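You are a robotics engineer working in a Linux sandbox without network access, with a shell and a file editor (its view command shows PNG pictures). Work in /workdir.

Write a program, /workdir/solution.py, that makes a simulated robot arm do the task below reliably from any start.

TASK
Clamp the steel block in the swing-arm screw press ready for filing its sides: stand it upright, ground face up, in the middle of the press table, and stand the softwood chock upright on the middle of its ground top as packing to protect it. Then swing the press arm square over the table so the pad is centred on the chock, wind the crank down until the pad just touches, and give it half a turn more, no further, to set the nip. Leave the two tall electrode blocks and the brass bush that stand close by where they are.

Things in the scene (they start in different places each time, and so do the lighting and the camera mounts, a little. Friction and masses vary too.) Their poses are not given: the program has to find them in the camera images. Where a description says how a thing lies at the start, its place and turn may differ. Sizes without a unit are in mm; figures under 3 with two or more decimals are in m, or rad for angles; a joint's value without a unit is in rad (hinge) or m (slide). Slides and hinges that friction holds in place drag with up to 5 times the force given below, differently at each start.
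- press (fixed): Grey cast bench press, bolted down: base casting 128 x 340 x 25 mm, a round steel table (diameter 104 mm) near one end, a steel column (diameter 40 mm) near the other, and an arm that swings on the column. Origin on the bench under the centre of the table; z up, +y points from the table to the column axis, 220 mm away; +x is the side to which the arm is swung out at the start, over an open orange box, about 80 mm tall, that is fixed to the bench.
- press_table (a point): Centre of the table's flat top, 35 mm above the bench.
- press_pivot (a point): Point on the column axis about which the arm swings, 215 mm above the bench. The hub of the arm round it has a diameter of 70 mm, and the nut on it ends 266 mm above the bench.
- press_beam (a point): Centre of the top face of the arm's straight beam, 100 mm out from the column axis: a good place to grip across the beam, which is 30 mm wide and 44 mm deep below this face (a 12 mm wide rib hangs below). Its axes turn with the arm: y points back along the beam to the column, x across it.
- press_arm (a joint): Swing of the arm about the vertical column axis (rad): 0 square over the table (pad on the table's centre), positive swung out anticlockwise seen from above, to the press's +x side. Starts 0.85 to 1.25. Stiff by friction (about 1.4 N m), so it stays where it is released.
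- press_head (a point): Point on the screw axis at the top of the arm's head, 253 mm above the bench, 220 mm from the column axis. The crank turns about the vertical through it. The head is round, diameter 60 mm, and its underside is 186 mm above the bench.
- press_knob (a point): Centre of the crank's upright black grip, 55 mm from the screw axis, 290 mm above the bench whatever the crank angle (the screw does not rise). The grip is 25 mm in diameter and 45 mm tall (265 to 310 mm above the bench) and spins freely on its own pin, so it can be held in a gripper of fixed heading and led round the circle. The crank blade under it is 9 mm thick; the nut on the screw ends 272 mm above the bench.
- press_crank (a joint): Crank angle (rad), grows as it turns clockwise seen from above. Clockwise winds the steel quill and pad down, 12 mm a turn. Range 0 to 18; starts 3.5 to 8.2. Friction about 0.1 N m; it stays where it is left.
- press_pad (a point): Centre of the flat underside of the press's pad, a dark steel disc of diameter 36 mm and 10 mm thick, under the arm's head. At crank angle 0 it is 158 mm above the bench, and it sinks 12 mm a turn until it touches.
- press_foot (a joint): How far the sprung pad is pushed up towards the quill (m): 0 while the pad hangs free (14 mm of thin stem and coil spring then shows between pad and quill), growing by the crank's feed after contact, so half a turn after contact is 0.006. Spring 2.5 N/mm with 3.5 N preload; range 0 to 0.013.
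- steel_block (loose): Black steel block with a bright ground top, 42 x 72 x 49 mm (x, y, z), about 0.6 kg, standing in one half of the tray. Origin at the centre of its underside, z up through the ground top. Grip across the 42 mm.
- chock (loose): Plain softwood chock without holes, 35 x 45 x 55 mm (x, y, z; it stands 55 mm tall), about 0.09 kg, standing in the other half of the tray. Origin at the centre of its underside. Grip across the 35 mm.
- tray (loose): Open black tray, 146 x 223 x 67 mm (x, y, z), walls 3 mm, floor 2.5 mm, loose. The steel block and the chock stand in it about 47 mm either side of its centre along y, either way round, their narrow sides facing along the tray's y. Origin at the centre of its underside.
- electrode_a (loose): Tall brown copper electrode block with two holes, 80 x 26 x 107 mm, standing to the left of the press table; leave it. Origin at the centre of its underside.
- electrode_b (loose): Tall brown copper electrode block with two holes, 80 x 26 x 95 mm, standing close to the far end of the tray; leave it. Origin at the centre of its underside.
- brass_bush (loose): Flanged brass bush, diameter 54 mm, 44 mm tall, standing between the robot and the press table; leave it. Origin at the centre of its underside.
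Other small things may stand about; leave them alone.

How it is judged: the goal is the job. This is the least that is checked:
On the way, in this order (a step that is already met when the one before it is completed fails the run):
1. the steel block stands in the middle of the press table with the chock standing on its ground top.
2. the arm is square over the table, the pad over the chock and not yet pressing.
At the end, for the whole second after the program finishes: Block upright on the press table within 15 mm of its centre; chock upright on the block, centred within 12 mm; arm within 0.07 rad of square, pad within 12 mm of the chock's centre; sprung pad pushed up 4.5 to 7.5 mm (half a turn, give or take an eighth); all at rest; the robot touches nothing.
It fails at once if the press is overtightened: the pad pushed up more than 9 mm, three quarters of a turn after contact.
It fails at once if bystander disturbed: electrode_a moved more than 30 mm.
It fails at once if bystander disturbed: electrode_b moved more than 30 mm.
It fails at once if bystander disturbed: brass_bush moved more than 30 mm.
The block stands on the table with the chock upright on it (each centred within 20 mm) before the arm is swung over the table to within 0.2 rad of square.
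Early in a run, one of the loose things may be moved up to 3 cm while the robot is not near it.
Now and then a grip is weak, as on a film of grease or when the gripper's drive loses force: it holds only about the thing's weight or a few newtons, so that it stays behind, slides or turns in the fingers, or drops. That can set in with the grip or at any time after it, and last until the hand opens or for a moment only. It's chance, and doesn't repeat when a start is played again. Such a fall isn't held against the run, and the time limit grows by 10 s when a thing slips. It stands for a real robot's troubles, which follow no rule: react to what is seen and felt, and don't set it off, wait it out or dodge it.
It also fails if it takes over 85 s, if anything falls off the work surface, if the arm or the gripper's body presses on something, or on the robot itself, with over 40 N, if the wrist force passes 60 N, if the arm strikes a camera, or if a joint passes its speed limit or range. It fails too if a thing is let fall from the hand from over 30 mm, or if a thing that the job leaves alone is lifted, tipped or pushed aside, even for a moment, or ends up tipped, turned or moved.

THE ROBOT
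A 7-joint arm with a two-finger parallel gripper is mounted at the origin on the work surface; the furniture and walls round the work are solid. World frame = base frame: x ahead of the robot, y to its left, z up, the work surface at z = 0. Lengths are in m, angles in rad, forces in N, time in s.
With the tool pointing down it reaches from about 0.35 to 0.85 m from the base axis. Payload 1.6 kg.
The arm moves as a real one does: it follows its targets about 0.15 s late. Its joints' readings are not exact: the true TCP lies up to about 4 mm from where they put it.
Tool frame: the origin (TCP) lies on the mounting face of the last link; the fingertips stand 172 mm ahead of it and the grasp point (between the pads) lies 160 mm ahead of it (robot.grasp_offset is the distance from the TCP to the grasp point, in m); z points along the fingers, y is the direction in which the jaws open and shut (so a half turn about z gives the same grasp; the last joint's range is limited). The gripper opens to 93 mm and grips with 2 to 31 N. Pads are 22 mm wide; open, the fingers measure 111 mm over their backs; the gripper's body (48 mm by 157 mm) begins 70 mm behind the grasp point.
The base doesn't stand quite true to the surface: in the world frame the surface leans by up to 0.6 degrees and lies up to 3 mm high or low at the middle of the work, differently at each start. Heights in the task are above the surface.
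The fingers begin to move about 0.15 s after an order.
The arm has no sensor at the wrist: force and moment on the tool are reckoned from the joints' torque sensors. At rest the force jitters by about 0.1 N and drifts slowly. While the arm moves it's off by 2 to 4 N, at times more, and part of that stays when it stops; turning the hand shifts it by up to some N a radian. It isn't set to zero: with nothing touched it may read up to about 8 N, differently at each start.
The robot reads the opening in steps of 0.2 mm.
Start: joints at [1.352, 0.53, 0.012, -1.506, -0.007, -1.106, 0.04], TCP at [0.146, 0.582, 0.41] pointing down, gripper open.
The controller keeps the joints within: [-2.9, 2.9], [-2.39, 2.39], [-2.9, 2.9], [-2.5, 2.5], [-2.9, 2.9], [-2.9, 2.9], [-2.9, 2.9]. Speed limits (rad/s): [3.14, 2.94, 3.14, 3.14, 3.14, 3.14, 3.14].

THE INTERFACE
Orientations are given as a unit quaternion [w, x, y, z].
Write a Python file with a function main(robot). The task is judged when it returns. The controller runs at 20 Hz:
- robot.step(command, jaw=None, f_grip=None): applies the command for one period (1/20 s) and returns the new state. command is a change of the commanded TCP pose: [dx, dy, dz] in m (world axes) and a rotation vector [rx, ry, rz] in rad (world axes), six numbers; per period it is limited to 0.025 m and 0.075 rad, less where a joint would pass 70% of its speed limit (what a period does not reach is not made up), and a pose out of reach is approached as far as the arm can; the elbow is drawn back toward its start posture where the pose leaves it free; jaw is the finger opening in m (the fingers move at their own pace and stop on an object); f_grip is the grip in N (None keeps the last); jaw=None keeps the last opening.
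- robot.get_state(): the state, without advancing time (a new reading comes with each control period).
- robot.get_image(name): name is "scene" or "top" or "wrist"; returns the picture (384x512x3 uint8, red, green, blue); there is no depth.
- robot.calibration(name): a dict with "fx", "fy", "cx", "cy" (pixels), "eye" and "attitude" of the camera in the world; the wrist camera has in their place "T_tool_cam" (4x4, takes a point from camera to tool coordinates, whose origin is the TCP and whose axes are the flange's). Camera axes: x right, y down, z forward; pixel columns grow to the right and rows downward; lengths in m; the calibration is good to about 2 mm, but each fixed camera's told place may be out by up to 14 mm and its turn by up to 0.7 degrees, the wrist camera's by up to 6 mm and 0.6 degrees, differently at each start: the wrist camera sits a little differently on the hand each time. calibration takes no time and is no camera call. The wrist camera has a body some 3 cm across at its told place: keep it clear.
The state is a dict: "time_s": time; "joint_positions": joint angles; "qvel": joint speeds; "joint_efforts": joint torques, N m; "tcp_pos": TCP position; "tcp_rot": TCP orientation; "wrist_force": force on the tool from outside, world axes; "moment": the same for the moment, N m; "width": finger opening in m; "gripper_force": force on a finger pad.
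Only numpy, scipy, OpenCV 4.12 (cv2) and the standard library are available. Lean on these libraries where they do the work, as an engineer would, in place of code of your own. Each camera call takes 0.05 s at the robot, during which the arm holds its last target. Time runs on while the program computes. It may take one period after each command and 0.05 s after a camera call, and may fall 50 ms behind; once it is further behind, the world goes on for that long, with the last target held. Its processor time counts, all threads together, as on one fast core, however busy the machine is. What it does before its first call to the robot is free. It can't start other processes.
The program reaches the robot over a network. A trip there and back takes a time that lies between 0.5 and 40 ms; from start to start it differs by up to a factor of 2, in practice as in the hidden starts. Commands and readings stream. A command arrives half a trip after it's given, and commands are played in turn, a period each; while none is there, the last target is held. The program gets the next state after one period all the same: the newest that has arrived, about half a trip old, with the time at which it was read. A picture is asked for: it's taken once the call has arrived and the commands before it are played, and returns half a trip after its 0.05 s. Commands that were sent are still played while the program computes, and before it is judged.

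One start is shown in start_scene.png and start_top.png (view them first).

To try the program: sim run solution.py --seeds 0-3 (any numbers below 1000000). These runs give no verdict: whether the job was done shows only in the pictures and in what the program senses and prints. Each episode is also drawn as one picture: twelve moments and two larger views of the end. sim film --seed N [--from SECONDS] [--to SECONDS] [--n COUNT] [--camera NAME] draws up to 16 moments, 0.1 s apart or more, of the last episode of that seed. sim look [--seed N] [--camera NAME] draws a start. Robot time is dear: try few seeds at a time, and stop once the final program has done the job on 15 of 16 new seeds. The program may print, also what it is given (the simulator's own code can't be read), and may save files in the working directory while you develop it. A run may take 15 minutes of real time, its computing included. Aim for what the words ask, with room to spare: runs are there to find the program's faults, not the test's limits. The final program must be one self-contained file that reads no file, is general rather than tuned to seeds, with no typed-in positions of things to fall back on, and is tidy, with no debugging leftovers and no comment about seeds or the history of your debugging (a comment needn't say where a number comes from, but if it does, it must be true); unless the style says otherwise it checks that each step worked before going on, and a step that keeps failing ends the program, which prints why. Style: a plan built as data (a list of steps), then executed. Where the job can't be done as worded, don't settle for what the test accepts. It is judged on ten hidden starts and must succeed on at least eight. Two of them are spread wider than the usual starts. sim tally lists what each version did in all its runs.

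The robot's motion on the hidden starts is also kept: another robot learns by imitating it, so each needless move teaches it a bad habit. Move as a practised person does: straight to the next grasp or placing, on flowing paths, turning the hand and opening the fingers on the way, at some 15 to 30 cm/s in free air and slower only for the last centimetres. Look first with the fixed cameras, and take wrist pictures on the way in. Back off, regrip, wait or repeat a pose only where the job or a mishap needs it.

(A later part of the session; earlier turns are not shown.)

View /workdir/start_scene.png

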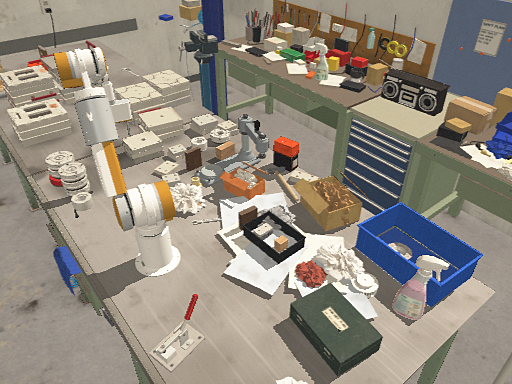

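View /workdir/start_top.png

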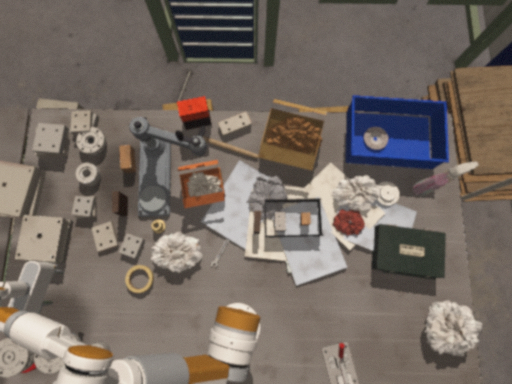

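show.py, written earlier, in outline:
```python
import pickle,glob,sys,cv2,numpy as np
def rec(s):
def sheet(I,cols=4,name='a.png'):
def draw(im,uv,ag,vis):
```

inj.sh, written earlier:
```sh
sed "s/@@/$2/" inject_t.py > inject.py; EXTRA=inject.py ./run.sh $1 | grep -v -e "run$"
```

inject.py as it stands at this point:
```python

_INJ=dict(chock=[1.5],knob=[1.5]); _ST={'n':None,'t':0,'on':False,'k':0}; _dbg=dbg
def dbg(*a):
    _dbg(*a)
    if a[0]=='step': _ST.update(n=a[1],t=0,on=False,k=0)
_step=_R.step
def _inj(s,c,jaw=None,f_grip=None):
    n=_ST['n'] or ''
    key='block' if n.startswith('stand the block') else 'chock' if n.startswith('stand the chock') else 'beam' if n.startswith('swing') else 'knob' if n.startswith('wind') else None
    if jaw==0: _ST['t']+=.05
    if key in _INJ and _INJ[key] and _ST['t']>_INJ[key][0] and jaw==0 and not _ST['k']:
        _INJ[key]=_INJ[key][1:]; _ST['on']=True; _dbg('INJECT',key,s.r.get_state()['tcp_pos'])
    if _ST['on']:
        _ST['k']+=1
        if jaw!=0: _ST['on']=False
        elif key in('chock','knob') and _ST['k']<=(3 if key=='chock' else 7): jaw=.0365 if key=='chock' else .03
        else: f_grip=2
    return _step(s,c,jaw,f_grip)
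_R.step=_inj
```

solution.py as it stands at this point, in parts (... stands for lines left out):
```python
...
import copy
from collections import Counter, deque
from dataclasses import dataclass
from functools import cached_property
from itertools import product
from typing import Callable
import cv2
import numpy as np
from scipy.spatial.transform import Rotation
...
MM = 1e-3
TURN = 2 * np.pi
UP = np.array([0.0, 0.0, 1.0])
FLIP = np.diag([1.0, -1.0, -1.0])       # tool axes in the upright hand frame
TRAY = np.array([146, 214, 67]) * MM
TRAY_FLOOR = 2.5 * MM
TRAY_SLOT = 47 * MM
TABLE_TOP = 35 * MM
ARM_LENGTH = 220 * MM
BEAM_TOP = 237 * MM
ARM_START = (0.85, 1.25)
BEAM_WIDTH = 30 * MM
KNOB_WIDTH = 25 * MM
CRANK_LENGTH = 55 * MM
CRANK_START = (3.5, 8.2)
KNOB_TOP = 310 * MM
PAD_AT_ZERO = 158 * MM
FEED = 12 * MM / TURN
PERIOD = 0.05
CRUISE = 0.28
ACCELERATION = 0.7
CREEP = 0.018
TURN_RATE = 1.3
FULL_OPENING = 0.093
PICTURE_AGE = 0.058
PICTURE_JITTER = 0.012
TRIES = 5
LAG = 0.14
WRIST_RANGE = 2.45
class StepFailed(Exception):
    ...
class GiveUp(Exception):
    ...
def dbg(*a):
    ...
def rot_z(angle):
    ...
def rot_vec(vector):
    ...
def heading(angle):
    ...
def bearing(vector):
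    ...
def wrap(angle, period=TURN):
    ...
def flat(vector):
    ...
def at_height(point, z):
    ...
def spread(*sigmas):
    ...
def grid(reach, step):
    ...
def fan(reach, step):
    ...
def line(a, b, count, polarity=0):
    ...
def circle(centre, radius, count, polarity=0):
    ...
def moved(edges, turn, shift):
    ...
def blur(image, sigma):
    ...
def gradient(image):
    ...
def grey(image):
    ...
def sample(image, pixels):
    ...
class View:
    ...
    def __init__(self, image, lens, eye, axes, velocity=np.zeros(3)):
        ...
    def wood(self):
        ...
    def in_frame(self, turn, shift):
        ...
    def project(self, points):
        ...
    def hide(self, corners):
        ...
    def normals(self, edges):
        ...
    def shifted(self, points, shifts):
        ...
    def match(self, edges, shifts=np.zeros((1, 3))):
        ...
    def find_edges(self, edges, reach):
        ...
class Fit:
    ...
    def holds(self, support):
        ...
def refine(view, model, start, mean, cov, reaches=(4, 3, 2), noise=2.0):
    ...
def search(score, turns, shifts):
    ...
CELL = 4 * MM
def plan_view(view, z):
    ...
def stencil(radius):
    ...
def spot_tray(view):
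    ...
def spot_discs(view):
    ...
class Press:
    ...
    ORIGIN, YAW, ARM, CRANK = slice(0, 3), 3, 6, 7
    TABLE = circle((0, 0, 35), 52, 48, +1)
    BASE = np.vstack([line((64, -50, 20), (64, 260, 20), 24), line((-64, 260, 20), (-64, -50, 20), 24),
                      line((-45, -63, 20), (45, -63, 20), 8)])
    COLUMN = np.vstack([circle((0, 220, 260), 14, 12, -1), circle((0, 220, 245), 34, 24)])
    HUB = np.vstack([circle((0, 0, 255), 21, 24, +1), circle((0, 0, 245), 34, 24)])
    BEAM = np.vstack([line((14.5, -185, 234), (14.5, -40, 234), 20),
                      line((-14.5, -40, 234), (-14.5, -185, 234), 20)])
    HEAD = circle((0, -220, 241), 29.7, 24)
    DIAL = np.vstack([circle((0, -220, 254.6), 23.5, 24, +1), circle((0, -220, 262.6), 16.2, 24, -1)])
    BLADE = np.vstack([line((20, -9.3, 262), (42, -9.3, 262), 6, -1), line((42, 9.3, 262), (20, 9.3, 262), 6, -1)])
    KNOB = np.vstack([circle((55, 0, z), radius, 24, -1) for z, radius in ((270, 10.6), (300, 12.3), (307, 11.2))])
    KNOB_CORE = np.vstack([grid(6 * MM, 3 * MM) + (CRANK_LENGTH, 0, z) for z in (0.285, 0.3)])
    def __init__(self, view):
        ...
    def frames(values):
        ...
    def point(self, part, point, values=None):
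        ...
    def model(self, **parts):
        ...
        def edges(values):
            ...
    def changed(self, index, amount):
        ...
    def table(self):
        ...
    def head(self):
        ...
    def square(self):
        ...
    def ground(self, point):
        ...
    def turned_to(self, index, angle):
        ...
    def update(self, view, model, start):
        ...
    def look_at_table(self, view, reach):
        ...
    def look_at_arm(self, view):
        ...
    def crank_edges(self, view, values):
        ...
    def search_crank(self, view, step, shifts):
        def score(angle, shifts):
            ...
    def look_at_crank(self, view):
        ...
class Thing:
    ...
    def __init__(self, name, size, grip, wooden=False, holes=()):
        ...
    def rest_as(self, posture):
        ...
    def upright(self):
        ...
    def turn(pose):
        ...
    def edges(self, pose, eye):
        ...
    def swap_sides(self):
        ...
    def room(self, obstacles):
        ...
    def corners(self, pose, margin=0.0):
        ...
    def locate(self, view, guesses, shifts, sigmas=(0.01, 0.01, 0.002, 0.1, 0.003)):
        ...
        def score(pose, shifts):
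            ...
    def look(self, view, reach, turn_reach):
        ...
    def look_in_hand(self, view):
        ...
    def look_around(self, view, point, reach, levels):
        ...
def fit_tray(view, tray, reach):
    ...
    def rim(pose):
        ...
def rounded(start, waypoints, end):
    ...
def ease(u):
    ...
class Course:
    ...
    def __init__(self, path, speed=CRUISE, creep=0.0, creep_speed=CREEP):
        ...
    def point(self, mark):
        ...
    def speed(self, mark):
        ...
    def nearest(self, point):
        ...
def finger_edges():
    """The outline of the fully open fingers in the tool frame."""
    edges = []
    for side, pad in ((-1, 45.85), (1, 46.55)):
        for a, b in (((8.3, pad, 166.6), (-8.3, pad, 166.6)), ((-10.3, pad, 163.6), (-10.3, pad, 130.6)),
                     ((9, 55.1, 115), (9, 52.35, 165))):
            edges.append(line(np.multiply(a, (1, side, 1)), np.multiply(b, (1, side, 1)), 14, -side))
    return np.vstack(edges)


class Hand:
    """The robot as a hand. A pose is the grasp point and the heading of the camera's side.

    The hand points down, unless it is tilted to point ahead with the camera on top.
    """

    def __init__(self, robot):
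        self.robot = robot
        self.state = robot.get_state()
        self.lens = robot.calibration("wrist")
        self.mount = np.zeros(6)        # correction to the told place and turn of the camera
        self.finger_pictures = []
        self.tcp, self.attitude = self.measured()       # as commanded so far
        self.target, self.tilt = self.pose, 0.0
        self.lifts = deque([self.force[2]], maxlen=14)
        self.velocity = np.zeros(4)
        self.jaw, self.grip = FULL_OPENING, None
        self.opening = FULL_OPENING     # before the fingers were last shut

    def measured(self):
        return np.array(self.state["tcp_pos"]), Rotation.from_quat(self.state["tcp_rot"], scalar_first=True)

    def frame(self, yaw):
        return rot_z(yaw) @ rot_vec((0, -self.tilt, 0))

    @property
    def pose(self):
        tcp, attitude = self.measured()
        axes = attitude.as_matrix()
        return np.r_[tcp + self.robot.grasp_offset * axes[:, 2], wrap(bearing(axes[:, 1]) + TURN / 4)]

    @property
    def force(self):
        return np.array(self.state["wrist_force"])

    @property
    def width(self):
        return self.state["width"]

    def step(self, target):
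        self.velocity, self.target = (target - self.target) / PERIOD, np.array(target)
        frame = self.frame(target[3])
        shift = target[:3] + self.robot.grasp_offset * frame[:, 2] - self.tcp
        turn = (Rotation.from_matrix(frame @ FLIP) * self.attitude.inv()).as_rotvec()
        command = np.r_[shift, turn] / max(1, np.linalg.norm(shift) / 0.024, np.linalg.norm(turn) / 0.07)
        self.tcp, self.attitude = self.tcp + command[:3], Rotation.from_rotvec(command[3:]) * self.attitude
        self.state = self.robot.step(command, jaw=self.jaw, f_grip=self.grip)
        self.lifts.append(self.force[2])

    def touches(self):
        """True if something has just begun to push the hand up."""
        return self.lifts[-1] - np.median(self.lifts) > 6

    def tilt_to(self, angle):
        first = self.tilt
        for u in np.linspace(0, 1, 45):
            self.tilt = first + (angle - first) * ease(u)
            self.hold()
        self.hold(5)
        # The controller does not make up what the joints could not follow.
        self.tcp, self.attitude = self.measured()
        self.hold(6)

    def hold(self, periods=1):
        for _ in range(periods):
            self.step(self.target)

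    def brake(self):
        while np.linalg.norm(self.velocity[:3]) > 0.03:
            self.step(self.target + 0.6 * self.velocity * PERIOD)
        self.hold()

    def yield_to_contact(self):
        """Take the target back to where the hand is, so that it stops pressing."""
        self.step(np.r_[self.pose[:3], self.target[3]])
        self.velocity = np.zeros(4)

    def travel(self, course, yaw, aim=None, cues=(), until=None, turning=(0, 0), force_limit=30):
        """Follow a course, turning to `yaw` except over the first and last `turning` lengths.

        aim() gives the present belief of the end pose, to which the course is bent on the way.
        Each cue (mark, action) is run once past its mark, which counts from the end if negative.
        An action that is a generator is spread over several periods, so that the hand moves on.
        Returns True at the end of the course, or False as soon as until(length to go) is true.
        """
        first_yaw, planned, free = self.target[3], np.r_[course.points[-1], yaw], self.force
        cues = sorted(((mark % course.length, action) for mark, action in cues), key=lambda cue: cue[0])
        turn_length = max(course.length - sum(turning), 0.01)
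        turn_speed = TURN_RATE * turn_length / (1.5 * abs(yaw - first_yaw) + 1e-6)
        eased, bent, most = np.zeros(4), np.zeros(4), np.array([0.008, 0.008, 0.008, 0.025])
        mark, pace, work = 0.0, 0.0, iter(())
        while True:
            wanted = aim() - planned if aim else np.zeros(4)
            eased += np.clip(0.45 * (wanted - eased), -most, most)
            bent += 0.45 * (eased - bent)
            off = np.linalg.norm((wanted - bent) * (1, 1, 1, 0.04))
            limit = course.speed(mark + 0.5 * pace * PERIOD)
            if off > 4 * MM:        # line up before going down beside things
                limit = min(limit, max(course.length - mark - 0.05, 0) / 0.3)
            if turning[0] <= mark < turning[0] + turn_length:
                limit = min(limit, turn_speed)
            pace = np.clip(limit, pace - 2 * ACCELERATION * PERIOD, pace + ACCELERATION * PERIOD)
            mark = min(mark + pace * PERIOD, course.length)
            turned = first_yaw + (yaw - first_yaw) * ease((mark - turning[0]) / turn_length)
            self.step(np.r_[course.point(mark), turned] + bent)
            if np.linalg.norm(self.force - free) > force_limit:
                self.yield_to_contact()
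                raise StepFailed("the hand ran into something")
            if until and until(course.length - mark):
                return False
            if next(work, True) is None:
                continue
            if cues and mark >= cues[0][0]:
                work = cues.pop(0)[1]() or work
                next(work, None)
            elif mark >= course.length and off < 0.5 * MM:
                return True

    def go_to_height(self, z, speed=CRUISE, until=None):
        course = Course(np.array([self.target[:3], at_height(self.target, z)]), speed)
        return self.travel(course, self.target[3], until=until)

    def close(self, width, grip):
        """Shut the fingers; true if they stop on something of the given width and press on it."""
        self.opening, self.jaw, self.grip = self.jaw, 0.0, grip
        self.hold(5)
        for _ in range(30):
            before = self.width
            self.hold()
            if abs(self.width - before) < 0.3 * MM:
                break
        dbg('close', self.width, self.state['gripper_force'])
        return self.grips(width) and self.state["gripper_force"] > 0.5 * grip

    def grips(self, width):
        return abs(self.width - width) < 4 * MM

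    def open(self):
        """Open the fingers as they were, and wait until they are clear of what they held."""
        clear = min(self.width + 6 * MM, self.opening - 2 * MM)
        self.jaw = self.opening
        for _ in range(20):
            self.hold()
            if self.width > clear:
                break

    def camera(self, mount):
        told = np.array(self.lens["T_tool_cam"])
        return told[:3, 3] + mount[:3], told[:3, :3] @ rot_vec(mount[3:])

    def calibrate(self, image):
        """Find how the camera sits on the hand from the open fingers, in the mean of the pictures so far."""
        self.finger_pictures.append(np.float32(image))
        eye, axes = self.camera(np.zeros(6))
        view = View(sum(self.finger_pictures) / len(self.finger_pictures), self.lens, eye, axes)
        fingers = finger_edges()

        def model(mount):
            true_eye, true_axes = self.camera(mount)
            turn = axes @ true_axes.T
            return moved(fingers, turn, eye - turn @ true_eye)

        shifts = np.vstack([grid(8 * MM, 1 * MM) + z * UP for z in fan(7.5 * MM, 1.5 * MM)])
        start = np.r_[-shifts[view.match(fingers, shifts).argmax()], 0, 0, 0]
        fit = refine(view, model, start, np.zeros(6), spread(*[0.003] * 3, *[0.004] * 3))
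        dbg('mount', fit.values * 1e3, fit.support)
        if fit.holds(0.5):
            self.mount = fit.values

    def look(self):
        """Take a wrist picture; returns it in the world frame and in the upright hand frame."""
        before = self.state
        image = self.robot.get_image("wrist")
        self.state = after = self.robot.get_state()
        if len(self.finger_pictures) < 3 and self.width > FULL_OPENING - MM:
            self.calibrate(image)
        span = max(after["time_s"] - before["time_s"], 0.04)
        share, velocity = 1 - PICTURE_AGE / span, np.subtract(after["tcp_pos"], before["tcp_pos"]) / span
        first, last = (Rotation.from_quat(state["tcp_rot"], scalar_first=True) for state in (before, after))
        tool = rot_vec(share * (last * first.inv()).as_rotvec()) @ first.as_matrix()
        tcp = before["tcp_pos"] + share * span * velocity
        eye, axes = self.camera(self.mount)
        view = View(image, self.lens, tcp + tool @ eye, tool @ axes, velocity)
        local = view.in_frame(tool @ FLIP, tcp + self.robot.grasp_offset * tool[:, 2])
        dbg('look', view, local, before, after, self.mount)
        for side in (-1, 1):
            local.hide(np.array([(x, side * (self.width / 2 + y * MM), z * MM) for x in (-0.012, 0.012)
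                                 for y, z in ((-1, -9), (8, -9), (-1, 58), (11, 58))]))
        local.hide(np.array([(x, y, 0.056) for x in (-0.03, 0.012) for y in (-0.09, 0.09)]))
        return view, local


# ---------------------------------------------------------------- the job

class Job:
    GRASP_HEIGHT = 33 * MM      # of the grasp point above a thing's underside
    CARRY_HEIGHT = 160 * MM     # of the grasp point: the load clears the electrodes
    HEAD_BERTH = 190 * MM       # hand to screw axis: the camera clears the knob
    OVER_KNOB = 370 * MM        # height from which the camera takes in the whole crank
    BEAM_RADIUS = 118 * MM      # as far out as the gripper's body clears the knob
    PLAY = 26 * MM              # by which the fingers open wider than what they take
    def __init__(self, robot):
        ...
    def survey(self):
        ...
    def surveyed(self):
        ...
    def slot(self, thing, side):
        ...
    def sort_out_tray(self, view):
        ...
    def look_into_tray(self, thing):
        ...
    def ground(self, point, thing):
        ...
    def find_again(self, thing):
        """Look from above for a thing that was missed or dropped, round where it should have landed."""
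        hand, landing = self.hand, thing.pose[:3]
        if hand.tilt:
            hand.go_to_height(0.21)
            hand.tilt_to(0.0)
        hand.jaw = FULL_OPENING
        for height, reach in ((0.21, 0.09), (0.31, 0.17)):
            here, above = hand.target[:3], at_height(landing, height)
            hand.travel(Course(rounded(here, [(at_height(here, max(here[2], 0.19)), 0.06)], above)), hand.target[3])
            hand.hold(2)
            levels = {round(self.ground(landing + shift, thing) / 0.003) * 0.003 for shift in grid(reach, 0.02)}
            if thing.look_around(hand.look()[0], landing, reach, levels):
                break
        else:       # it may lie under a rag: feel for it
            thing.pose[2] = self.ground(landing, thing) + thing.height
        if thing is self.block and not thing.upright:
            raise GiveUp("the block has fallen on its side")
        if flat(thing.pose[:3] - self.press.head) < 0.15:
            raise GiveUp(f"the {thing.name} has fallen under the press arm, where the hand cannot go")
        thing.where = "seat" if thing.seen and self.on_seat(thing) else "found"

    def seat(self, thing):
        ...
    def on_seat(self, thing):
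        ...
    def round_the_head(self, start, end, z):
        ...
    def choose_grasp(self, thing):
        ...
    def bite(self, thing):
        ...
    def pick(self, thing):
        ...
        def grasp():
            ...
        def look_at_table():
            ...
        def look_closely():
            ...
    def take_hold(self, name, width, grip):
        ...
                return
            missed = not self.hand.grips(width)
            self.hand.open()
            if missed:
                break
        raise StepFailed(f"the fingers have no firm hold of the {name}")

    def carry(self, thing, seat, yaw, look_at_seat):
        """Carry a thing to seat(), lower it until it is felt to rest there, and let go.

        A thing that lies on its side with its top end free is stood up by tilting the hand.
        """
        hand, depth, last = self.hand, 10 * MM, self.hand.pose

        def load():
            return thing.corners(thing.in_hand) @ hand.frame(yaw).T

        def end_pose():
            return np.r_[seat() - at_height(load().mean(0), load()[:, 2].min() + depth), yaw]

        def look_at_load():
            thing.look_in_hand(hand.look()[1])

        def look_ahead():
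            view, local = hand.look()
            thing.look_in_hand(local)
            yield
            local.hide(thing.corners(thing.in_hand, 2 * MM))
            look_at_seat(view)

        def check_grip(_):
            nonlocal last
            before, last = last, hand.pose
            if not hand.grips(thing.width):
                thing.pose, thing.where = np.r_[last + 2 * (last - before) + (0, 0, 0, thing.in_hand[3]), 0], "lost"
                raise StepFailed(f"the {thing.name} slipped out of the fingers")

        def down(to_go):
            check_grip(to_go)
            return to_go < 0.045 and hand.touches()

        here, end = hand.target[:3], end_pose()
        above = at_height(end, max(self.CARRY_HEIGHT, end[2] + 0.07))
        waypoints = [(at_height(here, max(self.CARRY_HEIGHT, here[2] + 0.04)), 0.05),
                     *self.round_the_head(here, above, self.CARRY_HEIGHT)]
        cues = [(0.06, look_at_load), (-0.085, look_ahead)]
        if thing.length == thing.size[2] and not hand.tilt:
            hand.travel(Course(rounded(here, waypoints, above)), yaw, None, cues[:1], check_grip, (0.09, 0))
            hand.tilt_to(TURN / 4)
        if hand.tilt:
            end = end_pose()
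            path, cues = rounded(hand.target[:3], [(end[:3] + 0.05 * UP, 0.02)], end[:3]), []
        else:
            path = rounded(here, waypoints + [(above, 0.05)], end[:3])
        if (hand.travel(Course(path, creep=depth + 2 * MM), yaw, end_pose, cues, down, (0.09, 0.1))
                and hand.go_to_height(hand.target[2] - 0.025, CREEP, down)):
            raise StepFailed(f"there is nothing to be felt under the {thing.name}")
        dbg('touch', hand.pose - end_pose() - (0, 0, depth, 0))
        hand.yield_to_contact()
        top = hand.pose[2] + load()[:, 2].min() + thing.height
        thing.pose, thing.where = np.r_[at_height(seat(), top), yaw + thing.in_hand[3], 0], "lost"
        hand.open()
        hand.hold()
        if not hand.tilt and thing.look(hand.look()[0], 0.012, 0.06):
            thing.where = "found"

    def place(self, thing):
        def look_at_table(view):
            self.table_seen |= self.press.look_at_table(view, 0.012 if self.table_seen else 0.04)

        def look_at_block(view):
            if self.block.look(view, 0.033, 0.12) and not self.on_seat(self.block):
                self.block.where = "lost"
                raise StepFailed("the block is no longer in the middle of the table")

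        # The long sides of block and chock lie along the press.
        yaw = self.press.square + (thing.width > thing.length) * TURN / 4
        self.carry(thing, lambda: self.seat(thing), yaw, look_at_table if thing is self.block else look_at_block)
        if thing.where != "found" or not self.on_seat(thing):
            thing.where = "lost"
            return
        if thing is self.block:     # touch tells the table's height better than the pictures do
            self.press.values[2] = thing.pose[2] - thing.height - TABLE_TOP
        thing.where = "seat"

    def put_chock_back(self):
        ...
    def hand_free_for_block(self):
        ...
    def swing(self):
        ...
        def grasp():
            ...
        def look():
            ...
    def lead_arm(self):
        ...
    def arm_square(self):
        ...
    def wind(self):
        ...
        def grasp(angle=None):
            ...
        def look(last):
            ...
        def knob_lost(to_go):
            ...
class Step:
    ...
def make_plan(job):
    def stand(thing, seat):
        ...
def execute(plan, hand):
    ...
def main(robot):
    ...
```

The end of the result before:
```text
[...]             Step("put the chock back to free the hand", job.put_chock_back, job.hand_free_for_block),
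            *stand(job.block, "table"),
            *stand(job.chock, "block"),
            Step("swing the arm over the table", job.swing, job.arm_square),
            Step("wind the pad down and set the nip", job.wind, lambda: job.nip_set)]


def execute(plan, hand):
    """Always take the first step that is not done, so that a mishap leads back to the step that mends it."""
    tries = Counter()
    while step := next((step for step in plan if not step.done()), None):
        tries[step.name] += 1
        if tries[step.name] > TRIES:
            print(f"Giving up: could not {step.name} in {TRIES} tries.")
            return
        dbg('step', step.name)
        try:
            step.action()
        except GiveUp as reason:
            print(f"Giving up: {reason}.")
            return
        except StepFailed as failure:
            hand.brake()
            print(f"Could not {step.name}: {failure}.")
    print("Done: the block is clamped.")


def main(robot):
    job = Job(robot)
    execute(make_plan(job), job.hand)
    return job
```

```bash
cd /workdir; python3 - <<'E'
s=open('solution.py').read()
def rep(a,b):
    global s
    assert s.count(a)==1,a
    s=s.replace(a,b)
rep("""        if thing.length == thing.size[2] and not hand.tilt:
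""","""        if thing.length == thing.size[2] and not hand.tilt:
            yaw = bearing(above)        # tilting across the robot's own plane would swing its elbow down
""")
rep("""            end = end_pose()
            path, cues""","""            yaw = hand.target[3]
            end = end_pose()
            path, cues""")
open('solution.py','w').write(s)
E
bash inj.sh 12 "chock=[1.5],knob=[1.5]"; python3 show.py 12 wind,look,swing,press,mount,wood,tray | tail -32; python3 - <<'E'
from show import *
R=rec(12)
for c,j,f,s in R['steps'][::8]:
    if 24<s['time_s']<37: print(round(s['time_s'],2),s['tcp_pos'].round(3),s['joint_positions'].round(2),s['wrist_force'].round(0))
E
```

```text
seed 12: ran (51.83 s, 0.78 s of it while the program computed)
  peaks (forces smoothed over 0.04 s; joint_speed as a share of its limit): {'wrist_N': 14.92, 'joint_speed': 0.68}
  printed:
    FILE d/r_20768952770.pkl
    Could not stand the chock on the block: the chock slipped out of the fingers.
    Could not wind the pad down and set the nip: the knob slipped out of the fingers.
    Done: the block is clamped.
seed 12 drawn, picture: /workdir/pics/film_40_12.png
19.22 room 0.9775 0.1517
20.83 thing chock 1.2066 [ 0.3767 -0.1141  0.0378  1.7728  0.0001] [0.0015 0.0015 0.    ] 0.7966 1.0
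23.28 close 0.045 15.0005
23.28 step stand the chock on the block
23.75 thing chock 0.8767 [-0.0011 -0.0002  0.0075  3.1415 -0.011 ] [-0.001  0.    -0.004] 0.92 0.4237
30.65 touch [ 0.0001  0.0003 -0.0014  0.0004]
31.00 step find the chock again
35.42 thing chock 0.976 [ 0.4395  0.3532  0.0755  2.2282 -0.    ] [-0.0175 -0.0075 -0.    ] 0.623 1.0
35.48 thing chock 1.2526 [0.4562 0.3574 0.1365 2.22   0.0001] [-0.0025 -0.0025 -0.    ] 0.8525 1.0
35.53 thing chock 0.9503 [ 0.4441  0.3369  0.0522  2.2225 -0.    ] [-0.015  -0.0225 -0.    ] 0.623 1.0
35.53 thing chock 1.0165 [ 0.4495  0.3455  0.0847  2.2355 -0.0001] [-0.01  -0.015 -0.   ] 0.4754 1.0
35.60 thing chock 0.9602 [ 0.443   0.3441  0.0663  2.2285 -0.    ] [-0.015 -0.015 -0.   ] 0.6393 1.0
35.60 thing chock 0.8884 [0.4561 0.3527 0.1263 2.2105 0.    ] [-0.0025 -0.0075 -0.    ] 0.6721 1.0
35.67 thing chock 0.8764 [ 0.4395  0.3383  0.0419  2.2238 -0.    ] [-0.02 -0.02 -0.  ] 0.5246 1.0
35.67 thing chock 1.0961 [ 0.4444  0.3468  0.0756  2.2239 -0.    ] [-0.015  -0.0125 -0.    ] 0.623 1.0
35.73 thing chock 0.9174 [ 0.4376  0.3389  0.0577  2.226  -0.    ] [-0.0225 -0.02   -0.    ] 0.5574 1.0
35.73 thing chock 0.7727 [0.4709 0.3633 0.1155 3.1055 0.    ] [0.0125 0.0025 0.    ] 0.5758 1.0
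35.80 thing chock 0.8603 [ 0.4383  0.3362  0.0324  2.2557 -0.    ] [-0.0225 -0.025  -0.    ] 0.5246 1.0
35.80 thing chock 0.9941 [ 0.4389  0.3409  0.0654  2.2225 -0.    ] [-0.02   -0.0175 -0.    ] 0.7377 1.0
35.80 step swing the arm over the table
38.52 close 0.0299 30.9917
40.58 step wind the pad down and set the nip
41.64 crank 1.1541 4.11
41.96 crank 1.2505 4.11
43.01 close 0.0242 15.0003
44.06 INJECT knob [0.4549 0.3075 0.4521]
44.61 step wind the pad down and set the nip
45.22 crank 1.3981 7.3819
45.67 crank 1.3585 7.3819
46.67 close 0.0242 15.0004
50.41 crank 1.3252 13.09
gaps [(19.1, 0.18), (35.3, 0.55)]
24.4 [ 0.372 -0.057  0.322] [ 0.08  0.34 -0.22 -2.16  0.12 -0.65  1.  ] [ 4.  3. -2.]
24.8 [0.364 0.031 0.322] [ 0.24  0.3  -0.11 -2.21  0.05 -0.63  0.93] [ 3.  4. -1.]
25.2 [0.363 0.12  0.322] [ 0.35  0.3   0.02 -2.2  -0.01 -0.64  0.74] [ 2.  4. -2.]
25.6 [0.381 0.207 0.323] [ 0.43  0.35  0.15 -2.1  -0.08 -0.69  0.48] [ 1.  6. -2.]
26.0 [0.416 0.288 0.324] [ 0.48  0.45  0.23 -1.93 -0.14 -0.78  0.27] [ 1.  6. -1.]
26.4 [0.45  0.346 0.324] [ 0.52  0.54  0.25 -1.76 -0.17 -0.86  0.19] [ 1.  4. -2.]
26.8 [0.459 0.359 0.324] [ 0.55  0.56  0.22 -1.71 -0.15 -0.89  0.17] [ 0.  5. -2.]
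27.2 [0.446 0.349 0.322] [ 0.59  0.53  0.16 -1.79 -0.13 -0.72  0.16] [ 2.  6. -2.]
27.6 [0.408 0.32  0.31 ] [ 0.69  0.46  0.02 -2.03 -0.13 -0.23  0.17] [ 1.  5. -2.]
28.0 [0.366 0.288 0.271] [ 0.82  0.52 -0.13 -2.29 -0.02  0.51  0.1 ] [ 2.  5. -2.]
28.4 [0.341 0.268 0.216] [ 0.81  0.78 -0.09 -2.45  0.05  1.33  0.08] [ 2.  5. -2.]
28.8 [0.333 0.261 0.172] [ 0.79  1.03 -0.06 -2.46  0.09  1.85  0.08] [ 3.  6. -1.]
29.2 [0.333 0.261 0.164] [ 0.79  1.08 -0.07 -2.44  0.1   1.95  0.1 ] [ 2.  6. -2.]
29.6 [0.333 0.261 0.163] [ 0.8   1.09 -0.08 -2.44  0.11  1.96  0.11] [ 2.  7. -1.]
30.0 [0.325 0.255 0.124] [ 0.81  1.22 -0.08 -2.42  0.13  2.05  0.13] [ 3.  5. -2.]
30.4 [0.325 0.256 0.111] [ 0.82  1.26 -0.1  -2.4   0.15  2.07  0.16] [ 1.  5. -2.]
30.8 [0.326 0.256 0.106] [ 0.84  1.28 -0.12 -2.38  0.16  2.07  0.19] [-1.  6.  6.]
31.2 [0.325 0.256 0.109] [ 0.87  1.28 -0.15 -2.38  0.18  2.05  0.23] [ 2.  6. -2.]
31.6 [0.326 0.256 0.176] [ 0.92  1.12 -0.22 -2.44  0.16  1.95  0.26] [ 2.  6. -2.]
32.0 [0.325 0.256 0.205] [ 0.94  1.03 -0.26 -2.46  0.15  1.88  0.27] [2. 5. 1.]
32.4 [0.325 0.256 0.212] [ 0.95  1.01 -0.28 -2.47  0.13  1.82  0.27] [ 3.  4. -1.]
32.8 [0.329 0.258 0.247] [ 1.01  0.81 -0.36 -2.46  0.02  1.4   0.27] [ 2.  5. -1.]
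33.2 [0.349 0.275 0.302] [ 1.06  0.54 -0.43 -2.32 -0.19  0.63  0.34] [ 2.  3. -2.]
33.6 [0.385 0.305 0.345] [ 0.62  0.34  0.11 -2.15 -0.45 -0.13  0.48] [ 2.  5. -3.]
34.0 [0.428 0.335 0.365] [ 0.42  0.4   0.38 -1.89 -0.26 -0.7   0.29] [2. 5. 1.]
34.4 [0.448 0.352 0.367] [ 0.45  0.47  0.36 -1.74 -0.21 -0.94  0.23] [ 0.  4. -1.]
34.8 [0.451 0.355 0.37 ] [ 0.48  0.49  0.32 -1.7  -0.18 -0.97  0.2 ] [ 3.  3. -1.]
35.2 [0.458 0.359 0.37 ] [ 0.52  0.5   0.27 -1.67 -0.16 -0.99  0.18] [ 2.  2. -1.]
36.1 [0.46  0.36  0.381] [ 0.54  0.5   0.24 -1.64 -0.13 -1.02  0.15] [ 0.  4. -2.]
36.5 [0.471 0.353 0.475] [ 0.52  0.43  0.24 -1.49 -0.1  -1.23  0.05] [ 0.  5. -2.]
36.9 [0.542 0.304 0.532] [ 0.39  0.46  0.25 -1.28 -0.11 -1.41 -0.24] [-0.  5. -2.]
```

```bash
cd /workdir; python3 - <<'E'
s=open('solution.py').read()
def rep(a,b):
    global s
    assert s.count(a)==1,a
    s=s.replace(a,b)
def between(a,b,new):
    global s
    i=s.index(a); j=s.index(b,i); s=s[:i]+new+s[j:]
between("        if thing.length == thing.size[2] and not hand.tilt:","            end = end_pose()\n            path, cues","""        if thing.length == thing.size[2] and not hand.tilt:
            self.tilt_hand(TURN / 4, waypoints, cues[:1], check_grip)
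        if hand.tilt:
""")
rep("path, cues = rounded(hand.target[:3], [(end[:3] + 0.05 * UP, 0.02)], end[:3]), []","path, cues, turning = rounded(hand.target[:3], [(at_height(end, hand.target[2]), 0.02)], end[:3]), [], (0, 0.05)")
rep("path = rounded(here, waypoints + [(above, 0.05)], end[:3])","path, turning = rounded(here, waypoints + [(above, 0.05)], end[:3]), (0.09, 0.1)")
rep("cues, down, (0.09, 0.1))","cues, down, turning)")
rep("""            hand.go_to_height(0.21)
            hand.tilt_to(0.0)
""","""            self.tilt_hand(0.0, [(at_height(hand.target, self.TILT_HEIGHT), 0.02)])
""")
rep("    def carry(self",'''    def tilt_hand(self, angle, waypoints, cues=(), until=None):
        """Tilt the hand beyond the table, in the robot's own plane: elsewhere the elbow would swing down."""
        yaw = bearing(self.press.table)
        spot = at_height(self.press.table + 0.07 * heading(yaw), self.TILT_HEIGHT)
        self.hand.travel(Course(rounded(self.hand.target[:3], waypoints, spot)), yaw, None, cues, until, (0.06, 0))
        self.hand.tilt_to(angle)

    def carry(self''')
rep("    HEAD_BERTH =","    TILT_HEIGHT = 175 * MM      # of the grasp point: the tilted hand clears block and chock\n    HEAD_BERTH =")
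rep("""        if not hand.tilt and thing.look(hand.look()[0], 0.012, 0.06):
            thing.where = "found"
""","""        if hand.tilt:       # it has to be looked for from above
            thing.rest_as(0)
        elif thing.look(hand.look()[0], 0.012, 0.06):
            thing.where = "found"
""")
rep("""        if thing.where != "found" or not self.on_seat(thing):
            thing.where = "lost"
            return
""","""        if self.hand.tilt:
            return
        if thing.where != "found" or not self.on_seat(thing):
            thing.where = "lost"
            raise StepFailed(f"the {thing.name} is not seen standing in the middle")
""")
rep("""        if hand.tilt:       # it has to be looked for from above
            thing.rest_as(0)
        elif thing.look""","""        if not hand.tilt and thing.look""")
rep("""        if self.hand.tilt:
            return
""","""        if self.hand.tilt:          # it is checked from above, in the step that finds it again
            return
""")
open('solution.py','w').write(s)
E
bash inj.sh 3 "chock=[2.2],beam=[1.2]";  bash inj.sh 13 "chock=[0.5],knob=[2.5]"; for s in 3 13; do python3 show.py $s wind,look,swing,press,mount,wood,tray,thing | tail -n +9; cp a.png a$s.png; python3 - <<E
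from show import *
R=rec($s); Q=np.array([x[3]['joint_positions'] for x in R['steps']]); print(Q.min(0),Q.max(0))
E
done
```

```text
seed 3: ran (65.53 s, 2.69 s of it while the program computed)
  peaks (forces smoothed over 0.04 s; joint_speed as a share of its limit): {'wrist_N': 44.67, 'joint_speed': 0.7}
  printed:
    FILE d/r_20943909864.pkl
    Could not stand the chock on the block: the chock slipped out of the fingers.
    Could not stand the chock on the block: the chock slipped out of the fingers.
    Could not swing the arm over the table: the beam forced the fingers open.
    Done: the block is clamped.
seed 3 drawn, picture: /workdir/pics/film_41_3.png
seed 13: ran (51.13 s, 0.95 s of it while the program computed)
  peaks (forces smoothed over 0.04 s; joint_speed as a share of its limit): {'wrist_N': 17.52, 'joint_speed': 0.7}
  printed:
    FILE d/r_21157274493.pkl
    Could not stand the chock on the block: the chock slipped out of the fingers.
    Could not wind the pad down and set the nip: the knob slipped out of the fingers.
    Done: the block is clamped.
seed 13 drawn, picture: /workdir/pics/film_42_13.png
14.03 room 0.0419 0.0416
15.58 close 0.035 15.0021
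15.58 step stand the chock on the block
17.84 INJECT chock [0.4354 0.0576 0.3267]
18.54 step find the chock again
19.98 step pick up the chock
19.98 room 0.9825 0.423
24.64 close 0.0316 15.3943
24.64 step stand the chock on the block
25.40 step find the chock again
29.12 step pick up the chock
29.12 room 0.9775 0.9725
34.98 close 0.045 14.9864
34.98 step stand the chock on the block
42.19 touch [-0.0001  0.0001 -0.      0.0007]
42.54 step find the chock again
48.34 step swing the arm over the table
51.12 close 0.0299 30.9753
51.87 INJECT beam [0.6068 0.2365 0.3803]
52.32 step swing the arm over the table
54.84 close 0.0306 30.5493
56.89 step wind the pad down and set the nip
58.00 crank 1.2265 4.47
58.31 crank 1.1736 4.47
59.31 close 0.024 14.9485
64.07 crank 1.3901 13.09
gaps [(19.4, 0.59), (26.5, 0.49), (28.0, 1.13), (47.7, 0.65)]
[-0.5981  0.2351 -0.7686 -2.3916 -1.0389 -1.4065 -1.3329] [ 1.4867  1.3913  0.6956 -1.1902  1.0827  1.8261  1.1419]
12.36 room 0.039 0.0369
13.88 close 0.035 14.9998
13.88 step stand the chock on the block
14.44 INJECT chock [ 0.3373 -0.2888  0.2579]
15.14 step find the chock again
16.32 step pick up the chock
16.32 room 0.0402 -0.004
20.73 close 0.045 14.9335
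20.73 step stand the chock on the block
29.25 touch [ 0.0002 -0.0004 -0.0009 -0.0009]
29.60 step find the chock again
35.41 step swing the arm over the table
38.13 close 0.0299 30.9702
40.33 step wind the pad down and set the nip
41.55 crank 1.2631 6.09
41.86 crank 1.1787 6.09
42.86 close 0.024 14.9206
44.96 INJECT knob [0.4995 0.3256 0.4496]
45.51 step wind the pad down and set the nip
46.12 crank 1.2119 11.9602
46.58 crank 1.1484 11.9602
47.63 close 0.024 14.9391
49.70 crank 1.2292 13.09
gaps [(16.1, 0.28), (34.9, 0.56)]
[-0.8026  0.1744 -0.7722 -2.3942 -1.0487 -1.3783 -1.9845] [ 1.5139  1.3861  0.6967 -1.2327  1.2447  1.8288  1.0463]
```

View /workdir/a3.png

```bash
cd /workdir; python3 show.py 3 wind,look,swing,press,mount,wood,tray | sed -n '/^17/,/^36/p'; python3 - <<'E'
from show import *
R=rec(3); F=np.array([x[3]['wrist_force'] for x in R['steps']]); T=np.array([x[3]['time_s'] for x in R['steps']]); i=np.linalg.norm(F,axis=1).argmax(); print(T[i-6:i+6],F[i-6:i+6])
E
```

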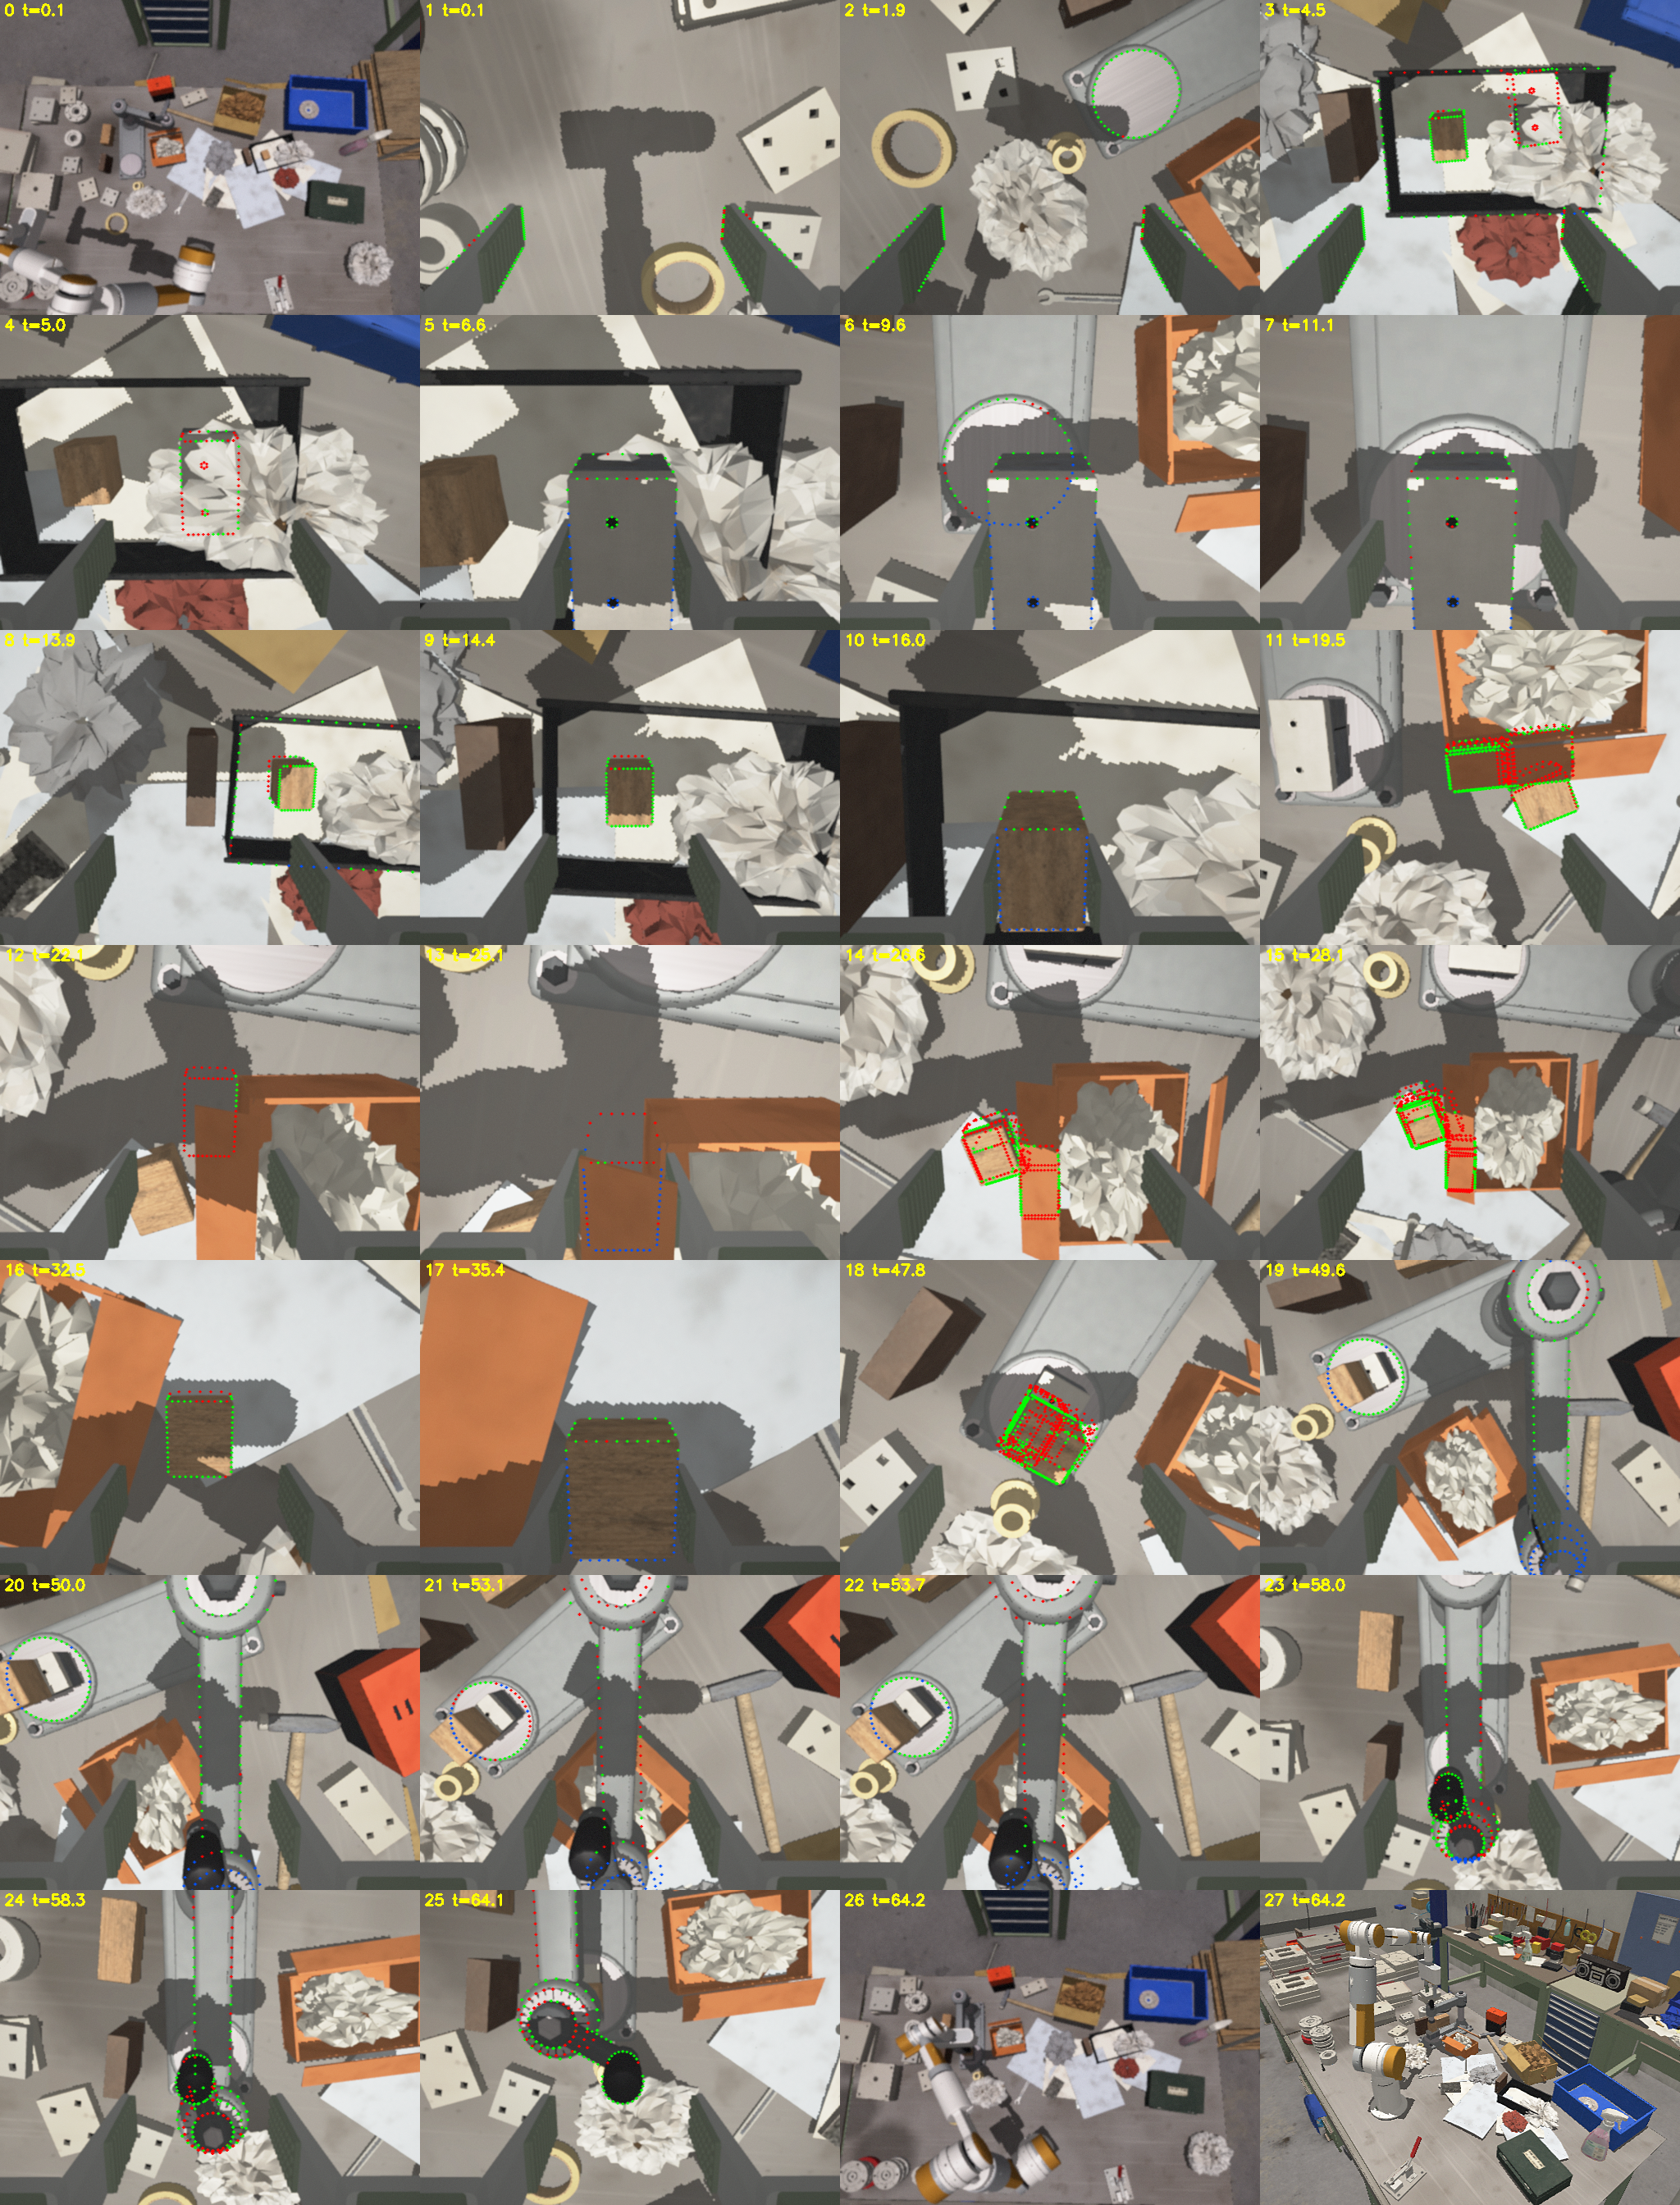

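```text
17.84 INJECT chock [0.4354 0.0576 0.3267]
18.54 step find the chock again
19.51 thing chock 0.978 [0.4493 0.1885 0.075  1.7847 0.    ] [ 0.015  -0.0075  0.    ] 0.6557 1.0
19.61 thing chock 0.993 [0.4425 0.1888 0.051  1.7888 0.    ] [ 0.0075 -0.0075  0.    ] 0.6393 1.0
19.61 thing chock 0.9357 [ 0.4306  0.1307  0.086   2.0819 -0.    ] [-0.005 -0.065 -0.   ] 0.4426 1.0
19.72 thing chock 0.9611 [0.4484 0.1839 0.067  1.7745 0.    ] [ 0.0125 -0.0125  0.    ] 0.6557 1.0
19.77 thing chock 1.0019 [0.4415 0.184  0.0424 1.7783 0.    ] [ 0.0075 -0.0125  0.    ] 0.7705 1.0
19.82 thing chock 0.9676 [ 0.4499  0.1837  0.0736  1.7754 -0.    ] [ 0.015  -0.0125  0.    ] 0.6721 1.0
19.88 thing chock 0.8378 [ 0.4608  0.1327  0.0564  1.7748 -0.    ] [ 0.025  -0.0625  0.    ] 0.3182 1.0
19.93 thing chock 0.9745 [0.4168 0.1163 0.0326 2.0966 0.    ] [-0.0175 -0.08   -0.    ] 0.6066 1.0
19.98 thing chock 0.8753 [0.4626 0.1355 0.0651 1.7795 0.    ] [ 0.0275 -0.0625  0.    ] 0.4545 1.0
19.98 step pick up the chock
19.98 room 0.9825 0.423
22.09 thing chock 0.3967 [0.4461 0.1863 0.0423 1.7469 0.    ] [ 0.006 -0.003  0.   ] 0.1017 1.0
24.64 close 0.0316 15.3943
24.64 step stand the chock on the block
25.10 thing chock 0.5188 [-0.0198 -0.     -0.004  -0.     -0.1999] [-0.02   0.    -0.016] 0.0909 0.3729
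25.40 step find the chock again
26.62 thing chock 0.9346 [ 0.4694  0.1074  0.0766  1.7672 -0.    ] [ 0.0125 -0.085   0.    ] 0.4915 1.0
26.68 thing chock 1.0076 [0.429  0.1185 0.0524 0.5093 0.    ] [-0.03 -0.07 -0.  ] 0.3939 1.0
26.73 thing chock 0.9155 [0.4701 0.1028 0.0673 1.7508 0.    ] [ 0.0125 -0.085   0.    ] 0.3051 1.0
26.80 thing chock 0.921 [ 0.4176  0.1185  0.0425  2.0841 -0.    ] [-0.04 -0.07 -0.  ] 0.2879 1.0
26.87 thing chock 0.9885 [0.424  0.1293 0.0565 2.0662 0.0001] [-0.035 -0.06  -0.   ] 0.4091 1.0
26.94 thing chock 1.25 [ 0.4193  0.1198  0.0324  2.0957 -0.    ] [-0.0375 -0.0725 -0.    ] 0.303 1.0
28.20 thing chock 0.9765 [ 0.4752  0.0778  0.0763  1.7312 -0.    ] [ 0.0175 -0.115   0.    ] 0.4576 1.0
28.27 thing chock 1.1471 [ 0.4242  0.1506  0.1348  2.111  -0.    ] [-0.0325 -0.0375 -0.    ] 0.6061 1.0
28.35 thing chock 1.0058 [0.4247 0.1133 0.0526 0.5211 0.    ] [-0.0325 -0.075  -0.    ] 0.6364 1.0
28.43 thing chock 0.9486 [ 0.4226  0.1338  0.0847  2.0779 -0.    ] [-0.035  -0.0575 -0.    ] 0.4697 1.0
28.51 thing chock 0.966 [ 0.475   0.0778  0.0665  1.7264 -0.    ] [ 0.0175 -0.115   0.    ] 0.3559 1.0
28.57 thing chock 0.9269 [ 0.4212  0.1515  0.1261  2.0664 -0.0001] [-0.035  -0.0375 -0.    ] 0.6212 1.0
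28.65 thing chock 0.9373 [ 0.4777  0.0622  0.0423  1.6723 -0.    ] [ 0.02   -0.1275  0.    ] 0.2034 1.0
28.74 thing chock 0.9536 [ 0.4744  0.0809  0.0753  1.7489 -0.    ] [ 0.0175 -0.1125  0.    ] 0.4746 1.0
28.84 thing chock 1.1253 [0.4198 0.1236 0.0564 2.0925 0.0001] [-0.0375 -0.065  -0.    ] 0.5758 1.0
28.93 thing chock 0.8148 [ 0.4319  0.1468  0.1153  0.5207 -0.    ] [-0.025  -0.0425 -0.    ] 0.5303 1.0
29.02 thing chock 1.2867 [0.4181 0.1125 0.0318 2.0865 0.    ] [-0.0375 -0.075  -0.    ] 0.8182 1.0
29.12 thing chock 1.051 [ 0.4219  0.1275  0.0652  2.0621 -0.    ] [-0.035 -0.06  -0.   ] 0.3636 1.0
29.12 step pick up the chock
29.12 room 0.9775 0.9725
32.53 thing chock 1.0361 [0.4181 0.1175 0.0323 2.0924 0.0001] [0.     0.0045 0.    ] 0.7797 1.0
34.98 close 0.045 14.9864
34.98 step stand the chock on the block
35.44 thing chock 0.7393 [-0.0003  0.      0.0114 -3.1418 -0.0031] [0. 0. 0.] 0.913 0.3898
42.19 touch [-0.0001  0.0001 -0.      0.0007]
42.54 step find the chock again
47.87 thing chock 0.8077 [0.445  0.3294 0.076  0.1019 0.    ] [-0.01    0.0025 -0.    ] 0.4746 1.0
47.87 thing chock 1.0066 [ 0.4515  0.3233  0.1356  1.6655 -0.0002] [-0.0025 -0.0025 -0.    ] 0.7879 1.0
47.95 thing chock 0.8427 [0.4412 0.3261 0.0519 0.0946 0.    ] [-0.0125  0.     -0.    ] 0.6061 1.0
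47.95 thing chock 0.836 [0.4468 0.3282 0.0859 0.1057 0.0001] [-0.0075  0.0025 -0.    ] 0.6061 1.0
48.03 thing chock 0.8382 [0.4386 0.3264 0.0657 0.1028 0.    ] [-0.015  0.    -0.   ] 0.5909 1.0
48.08 thing chock 0.876 [ 0.4591  0.323   0.1245  1.67   -0.    ] [ 0.005  -0.0025  0.    ] 0.6066 1.0
48.08 thing chock 0.8141 [0.4344 0.3268 0.0421 0.0927 0.0001] [-0.02  0.   -0.  ] 0.5424 1.0
48.18 thing chock 0.8345 [0.4399 0.3289 0.0759 0.0958 0.0001] [-0.015   0.0025 -0.    ] 0.4068 1.0
48.18 thing chock 0.8125 [0.4335 0.2994 0.0556 0.099  0.    ] [-0.02  -0.025 -0.   ] 0.4697 1.0
48.27 thing chock 0.8736 [ 0.4499  0.3221  0.1166  1.6368 -0.    ] [-0.005  -0.0025 -0.    ] 0.4242 1.0
48.27 thing chock 0.785 [0.4387 0.3168 0.0317 1.6684 0.    ] [-0.015 -0.01  -0.   ] 0.5246 1.0
48.34 thing chock 0.8207 [ 0.432   0.3071  0.0662  1.6707 -0.    ] [-0.0225 -0.0175 -0.    ] 0.4697 1.0
48.34 step swing the arm over the table
51.12 close 0.0299 30.9753
51.87 INJECT beam [0.6068 0.2365 0.3803]
52.32 step swing the arm over the table
54.84 close 0.0306 30.5493
56.89 step wind the pad down and set the nip
58.00 crank 1.2265 4.47
58.31 crank 1.1736 4.47
59.31 close 0.024 14.9485
64.07 crank 1.3901 13.09
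gaps [(19.4, 0.59), (26.5, 0.49), (28.0, 1.13), (47.7, 0.65)]
[24.1917 24.2417 24.2917 24.3417 24.3917 24.4417 24.4917 24.5417 24.5917 24.6417 24.6917 24.7417] [[ -0.588    1.1596   1.3703]
 [ -0.6153   1.5154   1.3366]
 [ -0.6768   1.9138   1.4864]
 [ -0.5669   2.3183   1.416 ]
 [ 12.9527   1.2398 -11.6597]
 [ 27.1625   1.4996 -25.6759]
 [ 34.0071   2.0046 -32.6361]
 [ 32.111    1.7    -29.5989]
 [ 31.7452   2.2623 -24.698 ]
 [ 31.727    2.199  -27.6817]
 [ 31.5009   2.4992 -27.1286]
 [ 31.6632   2.4412 -31.4781]]
```

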